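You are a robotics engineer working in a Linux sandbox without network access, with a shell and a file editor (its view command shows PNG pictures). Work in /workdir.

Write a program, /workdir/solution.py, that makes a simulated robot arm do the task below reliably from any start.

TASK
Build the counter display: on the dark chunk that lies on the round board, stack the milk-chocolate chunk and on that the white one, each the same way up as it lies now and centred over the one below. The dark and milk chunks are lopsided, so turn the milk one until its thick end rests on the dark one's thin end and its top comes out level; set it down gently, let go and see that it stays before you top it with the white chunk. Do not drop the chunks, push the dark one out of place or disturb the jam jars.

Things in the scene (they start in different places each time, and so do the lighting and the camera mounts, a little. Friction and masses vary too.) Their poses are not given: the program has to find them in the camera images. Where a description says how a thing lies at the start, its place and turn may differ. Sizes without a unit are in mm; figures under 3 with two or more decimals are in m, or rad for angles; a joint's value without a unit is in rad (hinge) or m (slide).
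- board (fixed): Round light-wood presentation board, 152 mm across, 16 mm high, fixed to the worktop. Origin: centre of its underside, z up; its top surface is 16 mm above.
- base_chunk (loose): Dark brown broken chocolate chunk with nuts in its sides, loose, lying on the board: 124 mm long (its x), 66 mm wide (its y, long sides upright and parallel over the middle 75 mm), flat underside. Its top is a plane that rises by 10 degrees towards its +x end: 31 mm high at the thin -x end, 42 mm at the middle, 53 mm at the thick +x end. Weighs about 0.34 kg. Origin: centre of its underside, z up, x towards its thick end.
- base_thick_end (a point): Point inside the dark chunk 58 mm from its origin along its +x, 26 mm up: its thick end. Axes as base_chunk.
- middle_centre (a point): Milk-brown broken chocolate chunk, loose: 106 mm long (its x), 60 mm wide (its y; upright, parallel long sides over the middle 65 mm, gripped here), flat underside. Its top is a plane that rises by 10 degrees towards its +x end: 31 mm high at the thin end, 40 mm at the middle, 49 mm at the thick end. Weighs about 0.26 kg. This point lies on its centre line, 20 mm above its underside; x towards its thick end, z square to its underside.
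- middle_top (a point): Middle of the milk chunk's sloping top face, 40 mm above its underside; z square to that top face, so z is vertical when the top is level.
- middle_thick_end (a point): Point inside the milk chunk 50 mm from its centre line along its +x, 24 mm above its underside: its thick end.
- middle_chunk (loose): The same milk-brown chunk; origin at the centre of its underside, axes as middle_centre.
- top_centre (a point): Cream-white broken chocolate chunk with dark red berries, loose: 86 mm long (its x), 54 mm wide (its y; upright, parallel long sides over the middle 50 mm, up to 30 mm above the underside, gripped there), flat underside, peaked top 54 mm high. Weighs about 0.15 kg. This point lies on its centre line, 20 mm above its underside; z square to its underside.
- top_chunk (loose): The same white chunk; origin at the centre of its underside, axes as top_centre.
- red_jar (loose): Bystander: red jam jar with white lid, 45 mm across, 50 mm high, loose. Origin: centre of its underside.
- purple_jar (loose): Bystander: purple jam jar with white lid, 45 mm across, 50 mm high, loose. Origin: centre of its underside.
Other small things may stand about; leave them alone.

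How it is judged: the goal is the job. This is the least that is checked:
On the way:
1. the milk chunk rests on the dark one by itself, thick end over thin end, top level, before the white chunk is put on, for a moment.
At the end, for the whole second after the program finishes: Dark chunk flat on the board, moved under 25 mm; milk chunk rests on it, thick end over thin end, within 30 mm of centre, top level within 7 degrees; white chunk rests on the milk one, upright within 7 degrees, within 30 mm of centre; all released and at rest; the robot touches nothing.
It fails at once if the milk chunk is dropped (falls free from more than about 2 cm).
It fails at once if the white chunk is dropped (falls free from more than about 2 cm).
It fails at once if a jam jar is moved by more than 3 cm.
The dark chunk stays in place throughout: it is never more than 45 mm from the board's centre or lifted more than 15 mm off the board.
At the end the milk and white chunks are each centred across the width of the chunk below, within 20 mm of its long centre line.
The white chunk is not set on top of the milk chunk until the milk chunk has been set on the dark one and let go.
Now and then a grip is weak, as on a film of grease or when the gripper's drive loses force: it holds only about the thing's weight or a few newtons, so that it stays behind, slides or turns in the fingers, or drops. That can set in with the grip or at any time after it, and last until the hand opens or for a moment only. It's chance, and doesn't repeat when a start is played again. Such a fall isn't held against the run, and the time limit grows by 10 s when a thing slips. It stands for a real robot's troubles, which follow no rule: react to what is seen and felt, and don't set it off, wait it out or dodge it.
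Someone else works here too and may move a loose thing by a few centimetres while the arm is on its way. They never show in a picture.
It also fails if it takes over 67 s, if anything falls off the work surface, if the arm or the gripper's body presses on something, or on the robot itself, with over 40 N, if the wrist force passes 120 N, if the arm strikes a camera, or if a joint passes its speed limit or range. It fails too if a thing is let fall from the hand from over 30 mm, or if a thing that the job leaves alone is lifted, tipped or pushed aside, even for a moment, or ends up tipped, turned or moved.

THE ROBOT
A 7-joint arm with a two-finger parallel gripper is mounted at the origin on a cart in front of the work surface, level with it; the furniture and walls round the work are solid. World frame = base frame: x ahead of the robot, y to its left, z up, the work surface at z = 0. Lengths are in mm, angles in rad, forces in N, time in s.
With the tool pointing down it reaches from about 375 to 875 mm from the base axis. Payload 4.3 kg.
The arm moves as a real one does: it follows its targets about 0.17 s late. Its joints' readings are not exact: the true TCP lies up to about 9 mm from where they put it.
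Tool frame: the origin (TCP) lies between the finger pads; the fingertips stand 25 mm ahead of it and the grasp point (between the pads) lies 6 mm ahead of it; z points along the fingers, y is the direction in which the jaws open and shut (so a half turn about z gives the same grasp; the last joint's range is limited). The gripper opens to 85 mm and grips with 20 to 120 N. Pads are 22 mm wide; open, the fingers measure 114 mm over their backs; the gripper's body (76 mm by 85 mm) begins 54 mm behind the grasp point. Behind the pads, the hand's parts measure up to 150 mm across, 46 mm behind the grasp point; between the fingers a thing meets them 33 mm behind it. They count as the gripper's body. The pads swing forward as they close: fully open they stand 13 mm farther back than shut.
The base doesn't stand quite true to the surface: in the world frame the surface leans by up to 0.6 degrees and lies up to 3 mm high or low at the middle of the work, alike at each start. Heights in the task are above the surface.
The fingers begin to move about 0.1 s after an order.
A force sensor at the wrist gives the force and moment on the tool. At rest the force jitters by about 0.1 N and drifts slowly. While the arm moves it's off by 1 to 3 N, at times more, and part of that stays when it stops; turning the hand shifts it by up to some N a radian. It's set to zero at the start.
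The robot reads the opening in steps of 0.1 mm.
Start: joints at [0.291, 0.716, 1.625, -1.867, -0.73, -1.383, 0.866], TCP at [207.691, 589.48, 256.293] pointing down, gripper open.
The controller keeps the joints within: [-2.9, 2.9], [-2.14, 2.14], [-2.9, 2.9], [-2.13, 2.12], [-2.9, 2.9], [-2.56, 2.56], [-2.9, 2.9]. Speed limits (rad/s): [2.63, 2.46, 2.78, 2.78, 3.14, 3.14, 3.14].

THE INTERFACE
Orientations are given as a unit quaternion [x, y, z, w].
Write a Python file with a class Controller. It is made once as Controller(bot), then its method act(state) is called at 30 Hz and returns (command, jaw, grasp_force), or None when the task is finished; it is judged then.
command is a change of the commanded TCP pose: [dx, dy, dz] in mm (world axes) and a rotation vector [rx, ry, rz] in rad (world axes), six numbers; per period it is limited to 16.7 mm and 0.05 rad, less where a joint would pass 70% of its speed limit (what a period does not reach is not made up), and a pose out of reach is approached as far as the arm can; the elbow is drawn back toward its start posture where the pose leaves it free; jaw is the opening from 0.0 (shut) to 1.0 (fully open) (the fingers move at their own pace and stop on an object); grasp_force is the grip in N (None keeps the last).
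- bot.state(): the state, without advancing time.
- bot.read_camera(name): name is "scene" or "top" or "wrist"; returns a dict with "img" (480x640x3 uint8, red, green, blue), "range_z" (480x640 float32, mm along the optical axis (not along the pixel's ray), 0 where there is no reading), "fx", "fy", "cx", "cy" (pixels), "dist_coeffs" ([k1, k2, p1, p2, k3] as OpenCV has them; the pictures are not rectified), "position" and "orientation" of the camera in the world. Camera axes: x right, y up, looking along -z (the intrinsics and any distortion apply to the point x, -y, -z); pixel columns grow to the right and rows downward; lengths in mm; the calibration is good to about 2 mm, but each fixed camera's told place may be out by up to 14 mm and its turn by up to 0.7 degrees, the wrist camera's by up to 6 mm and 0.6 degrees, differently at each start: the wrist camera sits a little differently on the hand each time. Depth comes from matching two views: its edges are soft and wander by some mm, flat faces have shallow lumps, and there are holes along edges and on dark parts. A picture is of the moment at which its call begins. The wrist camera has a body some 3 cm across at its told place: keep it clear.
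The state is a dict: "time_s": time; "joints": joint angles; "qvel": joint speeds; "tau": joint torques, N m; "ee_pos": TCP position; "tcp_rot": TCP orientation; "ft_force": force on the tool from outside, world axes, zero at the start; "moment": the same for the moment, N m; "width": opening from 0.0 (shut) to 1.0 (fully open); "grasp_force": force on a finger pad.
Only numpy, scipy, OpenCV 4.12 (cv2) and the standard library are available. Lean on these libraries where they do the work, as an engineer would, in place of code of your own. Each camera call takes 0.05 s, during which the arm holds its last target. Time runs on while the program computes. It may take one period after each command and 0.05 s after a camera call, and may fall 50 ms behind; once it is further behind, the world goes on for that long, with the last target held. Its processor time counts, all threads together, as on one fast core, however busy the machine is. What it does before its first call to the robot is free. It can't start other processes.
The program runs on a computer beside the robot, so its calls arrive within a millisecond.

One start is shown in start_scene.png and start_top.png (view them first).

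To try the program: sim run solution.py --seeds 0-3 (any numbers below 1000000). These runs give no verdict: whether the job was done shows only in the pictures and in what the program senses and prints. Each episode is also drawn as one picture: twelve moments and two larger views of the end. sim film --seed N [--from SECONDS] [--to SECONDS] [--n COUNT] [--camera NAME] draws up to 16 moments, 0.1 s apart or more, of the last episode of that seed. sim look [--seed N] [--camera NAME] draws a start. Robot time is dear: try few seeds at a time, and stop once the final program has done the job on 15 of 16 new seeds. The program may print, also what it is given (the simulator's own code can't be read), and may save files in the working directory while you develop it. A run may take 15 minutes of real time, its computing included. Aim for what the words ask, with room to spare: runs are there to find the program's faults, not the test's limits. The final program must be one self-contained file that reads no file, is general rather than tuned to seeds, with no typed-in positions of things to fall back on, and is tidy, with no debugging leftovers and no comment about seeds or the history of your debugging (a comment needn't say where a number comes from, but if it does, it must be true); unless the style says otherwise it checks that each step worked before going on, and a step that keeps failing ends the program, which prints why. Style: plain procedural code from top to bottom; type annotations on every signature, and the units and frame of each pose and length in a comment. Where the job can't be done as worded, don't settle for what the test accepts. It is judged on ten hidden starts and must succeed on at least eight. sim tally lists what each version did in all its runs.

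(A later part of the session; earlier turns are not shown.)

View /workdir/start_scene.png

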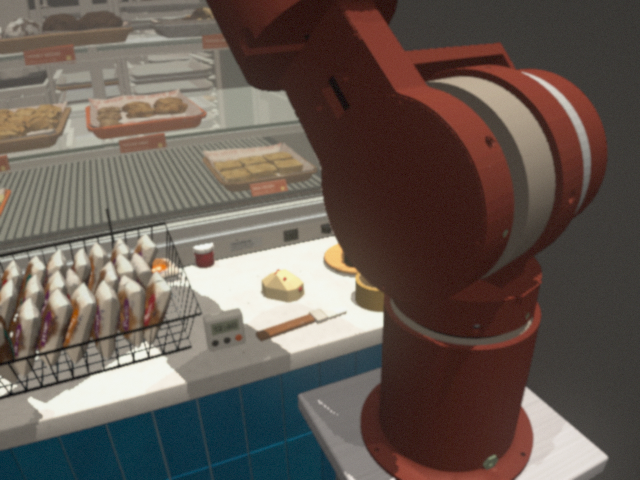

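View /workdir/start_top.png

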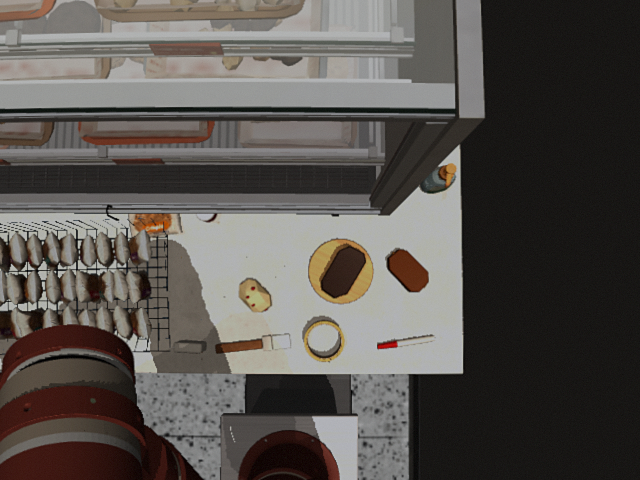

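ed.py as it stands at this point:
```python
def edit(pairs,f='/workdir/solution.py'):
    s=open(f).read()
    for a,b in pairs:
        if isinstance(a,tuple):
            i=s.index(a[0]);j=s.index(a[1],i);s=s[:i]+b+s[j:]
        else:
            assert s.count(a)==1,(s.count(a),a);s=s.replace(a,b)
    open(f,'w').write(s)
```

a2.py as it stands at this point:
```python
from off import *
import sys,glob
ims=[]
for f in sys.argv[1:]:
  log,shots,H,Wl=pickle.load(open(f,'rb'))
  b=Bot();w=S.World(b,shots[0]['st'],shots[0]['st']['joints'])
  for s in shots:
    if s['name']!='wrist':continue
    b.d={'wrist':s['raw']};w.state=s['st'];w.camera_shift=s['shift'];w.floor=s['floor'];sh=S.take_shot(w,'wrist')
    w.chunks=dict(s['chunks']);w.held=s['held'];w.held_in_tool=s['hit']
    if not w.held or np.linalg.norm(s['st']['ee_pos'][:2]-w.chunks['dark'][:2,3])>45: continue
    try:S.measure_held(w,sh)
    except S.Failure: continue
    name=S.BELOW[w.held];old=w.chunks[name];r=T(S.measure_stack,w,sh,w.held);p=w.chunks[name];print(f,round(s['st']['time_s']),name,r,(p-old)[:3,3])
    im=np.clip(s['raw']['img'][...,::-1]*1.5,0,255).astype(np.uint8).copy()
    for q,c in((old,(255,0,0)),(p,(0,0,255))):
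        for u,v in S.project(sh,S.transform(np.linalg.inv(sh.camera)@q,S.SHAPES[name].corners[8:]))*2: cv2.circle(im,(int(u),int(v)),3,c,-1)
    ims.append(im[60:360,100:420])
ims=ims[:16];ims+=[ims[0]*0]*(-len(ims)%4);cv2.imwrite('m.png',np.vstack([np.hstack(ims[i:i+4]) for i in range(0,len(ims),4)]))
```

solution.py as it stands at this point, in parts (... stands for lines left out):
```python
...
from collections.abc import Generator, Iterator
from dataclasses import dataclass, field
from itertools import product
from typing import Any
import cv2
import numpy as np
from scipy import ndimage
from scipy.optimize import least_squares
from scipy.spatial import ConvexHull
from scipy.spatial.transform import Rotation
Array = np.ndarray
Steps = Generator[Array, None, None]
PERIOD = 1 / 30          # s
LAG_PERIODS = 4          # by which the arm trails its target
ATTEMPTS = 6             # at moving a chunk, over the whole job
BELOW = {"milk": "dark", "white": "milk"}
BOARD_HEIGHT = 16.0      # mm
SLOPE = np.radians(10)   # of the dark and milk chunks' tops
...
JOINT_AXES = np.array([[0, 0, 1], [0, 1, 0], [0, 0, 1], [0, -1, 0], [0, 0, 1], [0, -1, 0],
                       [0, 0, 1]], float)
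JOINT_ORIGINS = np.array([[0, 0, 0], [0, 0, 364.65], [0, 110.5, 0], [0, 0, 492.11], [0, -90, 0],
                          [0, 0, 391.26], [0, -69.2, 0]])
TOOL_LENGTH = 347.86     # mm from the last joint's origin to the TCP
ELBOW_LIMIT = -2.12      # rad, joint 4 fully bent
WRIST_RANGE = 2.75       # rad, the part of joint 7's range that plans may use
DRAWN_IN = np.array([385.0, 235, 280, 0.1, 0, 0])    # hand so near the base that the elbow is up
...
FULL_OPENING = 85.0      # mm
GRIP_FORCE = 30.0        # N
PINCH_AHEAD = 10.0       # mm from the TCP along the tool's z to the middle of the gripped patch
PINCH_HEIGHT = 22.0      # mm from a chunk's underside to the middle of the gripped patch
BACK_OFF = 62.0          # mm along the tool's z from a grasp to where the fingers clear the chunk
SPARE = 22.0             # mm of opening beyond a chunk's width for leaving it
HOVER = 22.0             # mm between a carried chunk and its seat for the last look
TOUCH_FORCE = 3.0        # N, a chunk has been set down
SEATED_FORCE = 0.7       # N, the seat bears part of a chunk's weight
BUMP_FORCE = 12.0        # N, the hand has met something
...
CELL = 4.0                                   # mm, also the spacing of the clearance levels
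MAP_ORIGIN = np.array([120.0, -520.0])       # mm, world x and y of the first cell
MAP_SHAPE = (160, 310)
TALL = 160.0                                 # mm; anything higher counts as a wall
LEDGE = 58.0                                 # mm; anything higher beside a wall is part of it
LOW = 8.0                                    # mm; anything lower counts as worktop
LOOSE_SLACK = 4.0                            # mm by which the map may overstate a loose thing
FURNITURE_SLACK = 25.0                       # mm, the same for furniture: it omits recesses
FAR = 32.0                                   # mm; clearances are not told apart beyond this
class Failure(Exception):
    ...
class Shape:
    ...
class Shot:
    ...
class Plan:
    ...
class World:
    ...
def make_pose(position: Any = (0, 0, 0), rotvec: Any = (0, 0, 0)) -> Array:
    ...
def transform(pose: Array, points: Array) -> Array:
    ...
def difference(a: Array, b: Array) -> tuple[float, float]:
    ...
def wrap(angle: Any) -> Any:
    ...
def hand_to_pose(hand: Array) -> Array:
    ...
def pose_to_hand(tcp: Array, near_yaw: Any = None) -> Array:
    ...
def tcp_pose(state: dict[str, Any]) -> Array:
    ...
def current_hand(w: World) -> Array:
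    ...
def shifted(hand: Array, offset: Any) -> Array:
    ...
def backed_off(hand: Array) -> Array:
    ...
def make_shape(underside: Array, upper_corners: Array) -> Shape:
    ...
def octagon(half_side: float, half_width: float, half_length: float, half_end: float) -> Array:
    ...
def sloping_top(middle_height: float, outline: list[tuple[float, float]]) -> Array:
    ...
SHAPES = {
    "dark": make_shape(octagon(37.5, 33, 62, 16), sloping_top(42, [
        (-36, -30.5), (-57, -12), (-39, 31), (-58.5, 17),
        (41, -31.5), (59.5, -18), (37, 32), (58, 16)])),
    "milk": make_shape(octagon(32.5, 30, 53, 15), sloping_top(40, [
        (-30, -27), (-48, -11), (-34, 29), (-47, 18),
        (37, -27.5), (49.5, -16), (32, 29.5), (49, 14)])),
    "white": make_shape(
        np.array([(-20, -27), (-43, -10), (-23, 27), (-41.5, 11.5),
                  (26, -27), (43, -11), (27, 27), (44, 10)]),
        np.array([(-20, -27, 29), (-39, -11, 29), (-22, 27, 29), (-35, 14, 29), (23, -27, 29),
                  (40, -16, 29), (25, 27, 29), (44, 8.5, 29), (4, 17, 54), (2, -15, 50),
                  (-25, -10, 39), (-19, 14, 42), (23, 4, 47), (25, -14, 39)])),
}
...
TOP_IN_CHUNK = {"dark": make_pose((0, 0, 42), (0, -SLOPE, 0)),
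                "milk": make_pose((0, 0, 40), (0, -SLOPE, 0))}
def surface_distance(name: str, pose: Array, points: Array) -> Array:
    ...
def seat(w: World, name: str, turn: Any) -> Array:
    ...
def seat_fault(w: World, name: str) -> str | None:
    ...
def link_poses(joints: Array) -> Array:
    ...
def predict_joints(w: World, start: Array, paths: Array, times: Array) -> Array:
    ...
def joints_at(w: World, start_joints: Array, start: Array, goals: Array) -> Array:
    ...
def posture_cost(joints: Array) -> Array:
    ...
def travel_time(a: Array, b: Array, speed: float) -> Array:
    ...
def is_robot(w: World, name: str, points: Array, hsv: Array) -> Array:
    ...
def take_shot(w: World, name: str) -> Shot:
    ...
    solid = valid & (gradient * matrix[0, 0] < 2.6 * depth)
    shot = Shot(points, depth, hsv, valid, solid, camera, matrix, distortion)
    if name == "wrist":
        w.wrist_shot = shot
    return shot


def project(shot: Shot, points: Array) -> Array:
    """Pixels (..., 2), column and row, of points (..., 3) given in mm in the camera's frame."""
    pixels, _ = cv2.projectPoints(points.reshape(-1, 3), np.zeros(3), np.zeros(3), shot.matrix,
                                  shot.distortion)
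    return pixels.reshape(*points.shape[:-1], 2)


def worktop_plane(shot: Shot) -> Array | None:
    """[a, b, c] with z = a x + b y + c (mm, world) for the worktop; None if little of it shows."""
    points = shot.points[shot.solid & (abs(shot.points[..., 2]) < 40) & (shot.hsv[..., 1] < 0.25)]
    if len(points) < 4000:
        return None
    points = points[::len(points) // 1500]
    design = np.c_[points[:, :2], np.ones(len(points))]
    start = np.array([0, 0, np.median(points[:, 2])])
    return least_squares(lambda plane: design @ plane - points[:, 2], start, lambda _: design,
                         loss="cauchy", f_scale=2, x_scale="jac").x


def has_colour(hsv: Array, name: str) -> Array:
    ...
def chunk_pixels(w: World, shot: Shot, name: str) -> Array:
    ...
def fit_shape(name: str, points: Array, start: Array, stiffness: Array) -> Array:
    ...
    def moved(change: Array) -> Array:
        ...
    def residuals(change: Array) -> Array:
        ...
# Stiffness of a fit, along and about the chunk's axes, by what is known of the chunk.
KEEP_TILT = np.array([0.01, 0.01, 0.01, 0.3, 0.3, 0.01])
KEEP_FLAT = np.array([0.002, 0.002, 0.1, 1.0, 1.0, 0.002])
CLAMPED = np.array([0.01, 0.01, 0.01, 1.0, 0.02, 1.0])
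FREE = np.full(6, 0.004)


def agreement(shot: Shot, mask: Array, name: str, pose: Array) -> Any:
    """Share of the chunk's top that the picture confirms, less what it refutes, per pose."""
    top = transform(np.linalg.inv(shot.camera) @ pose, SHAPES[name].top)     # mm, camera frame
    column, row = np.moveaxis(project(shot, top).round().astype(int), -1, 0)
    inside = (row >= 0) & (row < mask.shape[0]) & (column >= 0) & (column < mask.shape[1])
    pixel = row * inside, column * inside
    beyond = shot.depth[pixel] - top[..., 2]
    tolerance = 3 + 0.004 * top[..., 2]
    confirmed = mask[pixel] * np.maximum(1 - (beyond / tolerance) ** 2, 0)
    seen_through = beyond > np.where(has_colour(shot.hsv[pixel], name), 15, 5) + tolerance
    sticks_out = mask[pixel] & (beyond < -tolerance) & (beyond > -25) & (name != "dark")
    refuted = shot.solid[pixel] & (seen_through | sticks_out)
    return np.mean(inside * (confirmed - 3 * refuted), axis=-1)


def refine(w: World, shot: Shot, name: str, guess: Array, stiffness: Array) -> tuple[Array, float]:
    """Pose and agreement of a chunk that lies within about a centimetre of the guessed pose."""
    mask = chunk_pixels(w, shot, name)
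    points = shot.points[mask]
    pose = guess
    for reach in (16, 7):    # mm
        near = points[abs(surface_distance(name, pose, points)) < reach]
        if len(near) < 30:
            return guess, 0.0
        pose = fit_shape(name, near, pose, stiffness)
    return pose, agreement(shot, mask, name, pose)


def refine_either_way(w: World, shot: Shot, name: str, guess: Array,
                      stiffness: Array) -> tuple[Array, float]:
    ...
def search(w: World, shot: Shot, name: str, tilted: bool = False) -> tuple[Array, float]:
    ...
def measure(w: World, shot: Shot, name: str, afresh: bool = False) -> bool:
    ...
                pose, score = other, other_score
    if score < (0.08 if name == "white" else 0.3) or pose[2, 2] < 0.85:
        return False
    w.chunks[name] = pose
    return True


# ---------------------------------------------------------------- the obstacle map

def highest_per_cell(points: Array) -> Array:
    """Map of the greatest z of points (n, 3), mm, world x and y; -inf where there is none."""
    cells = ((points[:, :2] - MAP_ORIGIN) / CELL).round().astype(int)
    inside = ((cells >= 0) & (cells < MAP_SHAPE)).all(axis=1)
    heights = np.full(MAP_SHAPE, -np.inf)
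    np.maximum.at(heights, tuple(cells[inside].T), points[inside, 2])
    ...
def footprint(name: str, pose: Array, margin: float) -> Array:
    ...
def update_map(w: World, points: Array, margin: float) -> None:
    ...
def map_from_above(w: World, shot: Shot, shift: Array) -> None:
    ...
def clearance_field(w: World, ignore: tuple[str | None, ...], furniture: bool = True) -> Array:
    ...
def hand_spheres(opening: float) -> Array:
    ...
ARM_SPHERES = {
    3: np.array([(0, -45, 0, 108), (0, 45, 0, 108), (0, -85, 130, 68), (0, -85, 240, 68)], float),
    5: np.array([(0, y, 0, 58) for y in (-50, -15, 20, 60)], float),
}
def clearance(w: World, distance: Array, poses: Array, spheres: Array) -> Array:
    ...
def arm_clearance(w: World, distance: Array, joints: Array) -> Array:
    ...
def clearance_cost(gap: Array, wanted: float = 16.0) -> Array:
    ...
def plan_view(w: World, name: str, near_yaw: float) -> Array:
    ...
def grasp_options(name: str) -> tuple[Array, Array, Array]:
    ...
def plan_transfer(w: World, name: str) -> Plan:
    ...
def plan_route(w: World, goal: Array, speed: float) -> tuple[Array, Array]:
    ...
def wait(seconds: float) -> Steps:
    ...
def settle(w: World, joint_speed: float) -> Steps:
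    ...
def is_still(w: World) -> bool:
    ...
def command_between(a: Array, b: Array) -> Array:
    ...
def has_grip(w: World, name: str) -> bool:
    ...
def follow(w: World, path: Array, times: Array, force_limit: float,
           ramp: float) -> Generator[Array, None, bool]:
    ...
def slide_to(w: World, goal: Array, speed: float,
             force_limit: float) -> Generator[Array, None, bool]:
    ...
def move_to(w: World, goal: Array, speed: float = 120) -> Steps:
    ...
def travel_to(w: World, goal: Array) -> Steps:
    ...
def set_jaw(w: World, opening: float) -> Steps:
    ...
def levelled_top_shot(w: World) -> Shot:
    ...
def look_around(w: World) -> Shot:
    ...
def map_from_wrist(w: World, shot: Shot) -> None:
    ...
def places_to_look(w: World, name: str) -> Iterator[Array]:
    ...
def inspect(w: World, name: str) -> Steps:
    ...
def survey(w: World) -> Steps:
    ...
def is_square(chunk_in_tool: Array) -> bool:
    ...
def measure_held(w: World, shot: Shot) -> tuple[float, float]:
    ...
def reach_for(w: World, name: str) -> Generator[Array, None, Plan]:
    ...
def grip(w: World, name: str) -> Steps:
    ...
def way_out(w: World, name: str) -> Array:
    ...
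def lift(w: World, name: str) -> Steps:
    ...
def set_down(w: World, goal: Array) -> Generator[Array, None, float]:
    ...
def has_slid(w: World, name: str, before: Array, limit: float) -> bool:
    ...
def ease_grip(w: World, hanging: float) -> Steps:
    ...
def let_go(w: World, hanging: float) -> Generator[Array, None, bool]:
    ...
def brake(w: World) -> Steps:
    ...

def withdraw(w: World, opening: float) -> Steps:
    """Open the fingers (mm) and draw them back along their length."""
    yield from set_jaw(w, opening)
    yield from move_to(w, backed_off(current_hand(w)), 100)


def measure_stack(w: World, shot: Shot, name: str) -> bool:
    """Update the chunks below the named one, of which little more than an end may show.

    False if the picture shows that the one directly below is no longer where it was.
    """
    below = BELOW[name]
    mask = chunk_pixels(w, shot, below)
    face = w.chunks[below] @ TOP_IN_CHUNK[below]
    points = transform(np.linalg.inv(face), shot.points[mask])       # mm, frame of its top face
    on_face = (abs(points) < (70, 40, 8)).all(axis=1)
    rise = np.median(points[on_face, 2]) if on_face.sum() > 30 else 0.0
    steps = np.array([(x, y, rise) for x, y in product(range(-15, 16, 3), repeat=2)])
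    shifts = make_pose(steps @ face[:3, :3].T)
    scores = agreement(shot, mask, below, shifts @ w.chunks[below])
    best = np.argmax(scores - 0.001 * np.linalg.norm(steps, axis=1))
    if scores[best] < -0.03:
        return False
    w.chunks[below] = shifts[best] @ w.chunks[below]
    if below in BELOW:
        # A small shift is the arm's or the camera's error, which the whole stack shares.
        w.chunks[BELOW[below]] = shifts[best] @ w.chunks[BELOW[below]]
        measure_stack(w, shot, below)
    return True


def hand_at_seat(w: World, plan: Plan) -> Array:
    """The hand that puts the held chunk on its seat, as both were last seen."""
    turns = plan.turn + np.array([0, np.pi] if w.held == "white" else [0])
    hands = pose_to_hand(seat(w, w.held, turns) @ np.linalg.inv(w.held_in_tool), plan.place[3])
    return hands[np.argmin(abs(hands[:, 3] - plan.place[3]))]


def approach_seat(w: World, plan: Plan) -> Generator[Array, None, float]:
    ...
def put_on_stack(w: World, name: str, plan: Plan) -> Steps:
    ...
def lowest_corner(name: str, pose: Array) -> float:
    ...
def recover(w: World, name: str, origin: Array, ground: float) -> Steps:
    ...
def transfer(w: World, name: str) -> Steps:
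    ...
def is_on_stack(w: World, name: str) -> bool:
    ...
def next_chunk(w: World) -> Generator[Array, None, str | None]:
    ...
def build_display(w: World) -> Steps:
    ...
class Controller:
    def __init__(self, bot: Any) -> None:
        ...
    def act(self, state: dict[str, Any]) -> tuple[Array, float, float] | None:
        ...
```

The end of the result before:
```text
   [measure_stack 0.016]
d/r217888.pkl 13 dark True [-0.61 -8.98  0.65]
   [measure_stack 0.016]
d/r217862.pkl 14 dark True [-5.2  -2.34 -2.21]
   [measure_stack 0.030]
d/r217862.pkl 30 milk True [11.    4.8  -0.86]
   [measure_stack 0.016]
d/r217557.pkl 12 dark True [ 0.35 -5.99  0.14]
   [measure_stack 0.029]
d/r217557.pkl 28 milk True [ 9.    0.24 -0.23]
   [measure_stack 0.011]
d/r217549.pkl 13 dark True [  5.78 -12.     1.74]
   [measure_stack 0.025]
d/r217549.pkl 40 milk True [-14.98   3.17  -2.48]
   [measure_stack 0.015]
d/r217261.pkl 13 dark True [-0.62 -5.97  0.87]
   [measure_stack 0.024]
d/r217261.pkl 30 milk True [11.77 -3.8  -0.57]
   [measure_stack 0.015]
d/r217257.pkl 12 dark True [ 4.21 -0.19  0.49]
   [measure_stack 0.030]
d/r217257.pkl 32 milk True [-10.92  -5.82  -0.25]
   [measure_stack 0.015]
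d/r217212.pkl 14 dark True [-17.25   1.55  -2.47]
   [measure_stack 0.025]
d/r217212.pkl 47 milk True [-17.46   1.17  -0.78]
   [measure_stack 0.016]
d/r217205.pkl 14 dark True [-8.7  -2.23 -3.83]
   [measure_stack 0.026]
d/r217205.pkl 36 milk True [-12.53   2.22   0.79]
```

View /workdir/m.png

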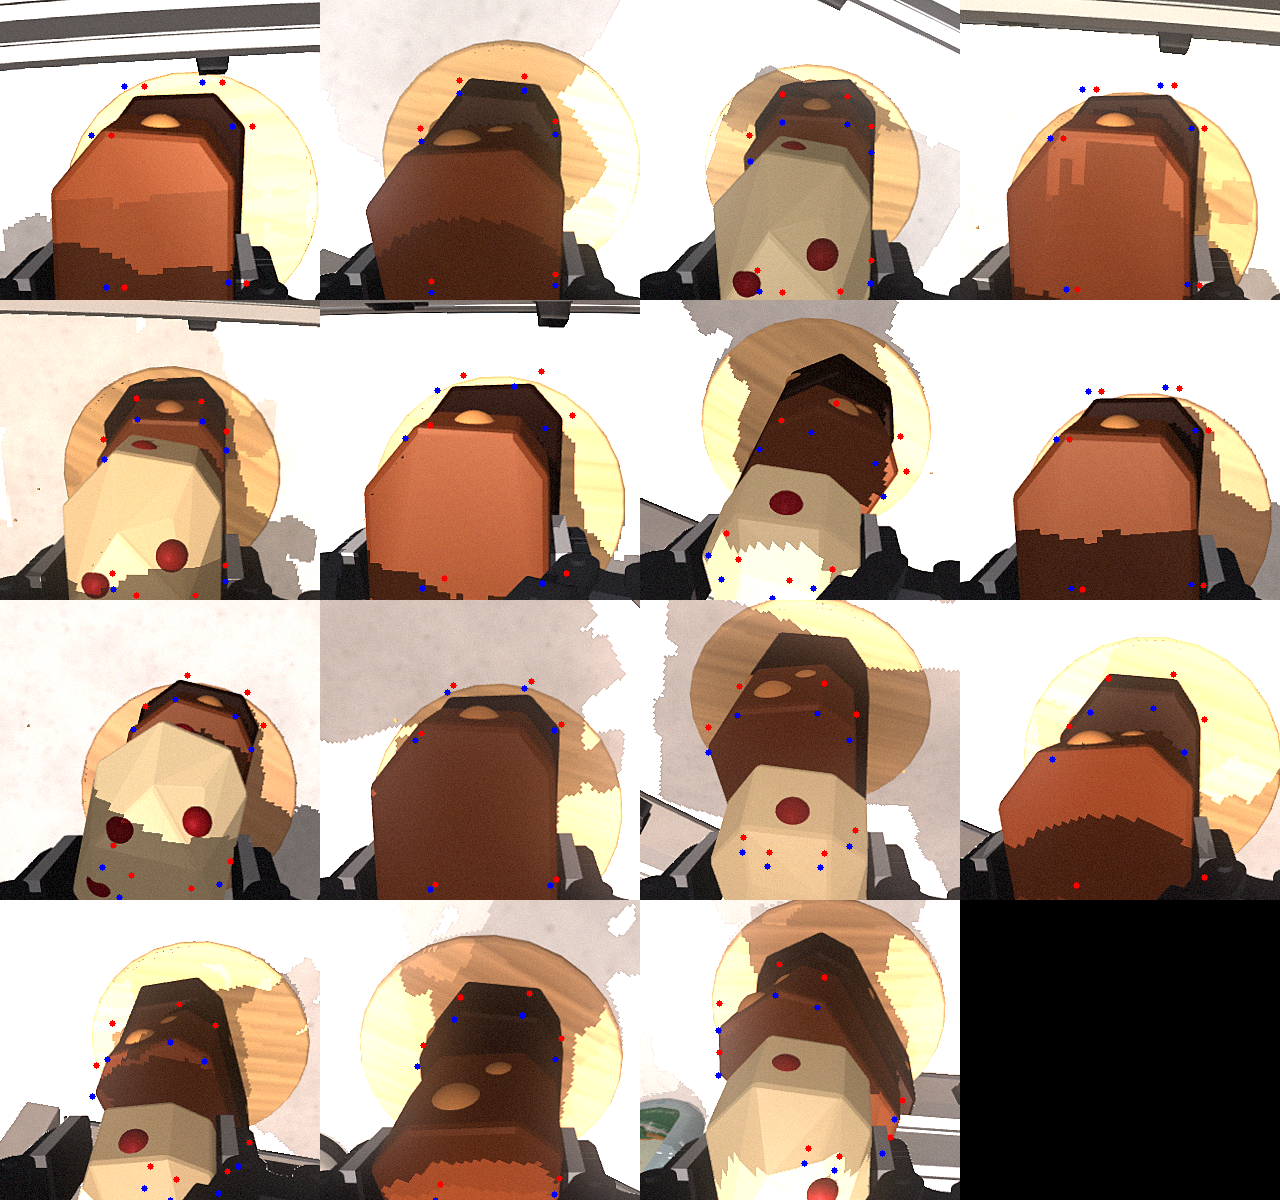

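```bash
cd /workdir && cat > e.py <<'EOF'
from ed import edit
edit([
(('def measure_stack(','def hand_at_seat('),''),
('''# ---------------------------------------------------------------- the obstacle map
''','''def match_top_face(w: World, shot: Shot, name: str) -> Array | None:
    """Shift (mm, world axes) that lays a chunk's outline on the little of its top that shows.

    Each pixel votes, where its ray crosses the plane of the top face, on whether the face is there.
    None if no shift of up to 15 mm suits the votes.
    """
    face = w.chunks[name] @ TOP_IN_CHUNK[name]
    points = transform(np.linalg.inv(face), shot.points[shot.valid])     # mm, face frame
    eye = (np.linalg.inv(face) @ shot.camera)[:3, 3]                     # mm, face frame
    coloured = has_colour(shot.hsv[shot.valid], name)
    near = coloured & (abs(points) < (62, 33, 8)).all(axis=1)
    rise = np.percentile(points[near, 2], 70) if near.sum() > 60 else 0.0
    reached = points[:, 2] < rise + 3
    points, coloured = points[reached], coloured[reached]
    crossing = eye[:2] + (points - eye)[:, :2] * (rise - eye[2]) / (points - eye)[:, 2:]
    outline = transform(np.linalg.inv(TOP_IN_CHUNK[name]), SHAPES[name].corners[8:])[:, :2]
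    template = np.zeros((80, 140), np.float32)                           # 1 mm to a cell
    cv2.fillConvexPoly(template, cv2.convexHull((outline + (69.5, 39.5)).round().astype(int)), 1)
    cells = np.arange(-55, 56), np.arange(-85, 86)
    past = points[:, 2] < rise - 3
    ayes, noes = (
        cv2.matchTemplate(np.histogram2d(*crossing[voters].T[::-1], cells)[0].astype(np.float32),
                          template, cv2.TM_CCORR).ravel() for voters in (coloured & ~past, past))
    steps = np.array([(x, y, rise) for y, x in product(range(-15, 16), repeat=2)])
    best = np.argmax(ayes - noes - 10 * np.linalg.norm(steps[:, :2], axis=1))
    if noes[best] > 400 + ayes[best] / 2:
        return None
    return face[:3, :3] @ steps[best]


def measure_stack(w: World, shot: Shot, name: str) -> bool:
    """Update the chunks under the named one; False if the next is no longer where it was."""
    below = BELOW[name]
    shift = match_top_face(w, shot, below)
    if shift is None:
        return False
    w.chunks[below] = make_pose(shift) @ w.chunks[below]
    if below in BELOW:
        # A small shift is the arm's or the camera's error, which the whole stack shares.
        w.chunks[BELOW[below]] = make_pose(shift) @ w.chunks[BELOW[below]]
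        measure_stack(w, shot, below)
    return True


# ---------------------------------------------------------------- the obstacle map
'''),
(('def project(','def worktop_plane'),'''def project(shot: Shot, points: Array) -> Array:
    """Pixels (n, 2), column and row, of points (n, 3) given in mm in the camera's frame."""
    pixels, _ = cv2.projectPoints(points, np.zeros(3), np.zeros(3), shot.matrix, shot.distortion)
    return pixels[:, 0]


'''),
(('def agreement(','def refine('),'''def agreement(shot: Shot, mask: Array, name: str, pose: Array) -> float:
    """Share of the posed chunk's top that the picture confirms, less what it refutes."""
    top = transform(np.linalg.inv(shot.camera) @ pose, SHAPES[name].top)     # mm, camera frame
    column, row = project(shot, top).round().astype(int).T
    inside = (row >= 0) & (row < mask.shape[0]) & (column >= 0) & (column < mask.shape[1])
    pixel = row[inside], column[inside]
    beyond = shot.depth[pixel] - top[inside, 2]
    tolerance = 3 + 0.004 * top[inside, 2]
    confirmed = mask[pixel] * np.maximum(1 - (beyond / tolerance) ** 2, 0)
    seen_through = beyond > np.where(has_colour(shot.hsv[pixel], name), 15, 5) + tolerance
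    sticks_out = mask[pixel] & (beyond < -tolerance) & (beyond > -25) & (name != "dark")
    refuted = shot.solid[pixel] & (seen_through | sticks_out)
    return float(confirmed.sum() - 3 * refuted.sum()) / len(top)


'''),
])
EOF
python3 e.py && awk 'length>100{print FILENAME": "FNR": "length}' solution.py
sed -i 's/old=w.chunks\[name\];/old=w.chunks[name];od=w.chunks["dark"];/; s/r,(p-old)\[:3,3\])/r,(p-old)[:3,3],(w.chunks["dark"]-od)[:3,3])/' a2.py
python3 a2.py d/r217888.pkl d/r217862.pkl d/r217557.pkl d/r217549.pkl d/r217261.pkl d/r217257.pkl d/r217212.pkl d/r217205.pkl
```

View /workdir/m.png

```text
   [measure_stack 0.023]
d/r217888.pkl 13 dark True [-4.3  -3.77  0.16] [-4.3  -3.77  0.16]
   [measure_stack 0.018]
d/r217862.pkl 14 dark True [-0.25  0.99 -1.01] [-0.25  0.99 -1.01]
   [measure_stack 0.045]
d/r217862.pkl 30 milk True [ 3.27  2.52 -0.69] [ 1.09 -0.65  0.69]
   [measure_stack 0.023]
d/r217557.pkl 12 dark True [-3.86 -2.25 -0.38] [-3.86 -2.25 -0.38]
   [measure_stack 0.045]
d/r217557.pkl 28 milk True [1.97 1.05 0.06] [0.81 1.98 0.56]
   [measure_stack 0.018]
d/r217549.pkl 13 dark True [ 0.82 -6.    1.07] [ 0.82 -6.    1.07]
   [measure_stack 0.045]
d/r217549.pkl 40 milk True [-12.03  -0.87  -2.3 ] [-11.93   0.13  -2.87]
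   [measure_stack 0.023]
d/r217261.pkl 13 dark True [-4.27 -1.67  0.4 ] [-4.27 -1.67  0.4 ]
   [measure_stack 0.046]
d/r217261.pkl 30 milk True [ 0.93 -1.06 -0.3 ] [-3.11 -0.75 -0.35]
   [measure_stack 0.023]
d/r217257.pkl 12 dark True [-0.84 -3.5  -0.3 ] [-0.84 -3.5  -0.3 ]
   [measure_stack 0.041]
d/r217257.pkl 32 milk True [-4.31 -1.2  -0.08] [-4.96 -1.8  -0.79]
   [measure_stack 0.022]
d/r217212.pkl 14 dark True [-13.31   0.14  -1.76] [-13.31   0.14  -1.76]
   [measure_stack 0.039]
d/r217212.pkl 47 milk True [-3.15  1.76 -0.72] [-3.17 -0.48 -0.81]
   [measure_stack 0.018]
d/r217205.pkl 14 dark True [-4.91 -0.89 -2.89] [-4.91 -0.89 -2.89]
   [measure_stack 0.040]
d/r217205.pkl 36 milk True [-2.54  1.89  0.96] [-2.78  0.52  0.67]
```

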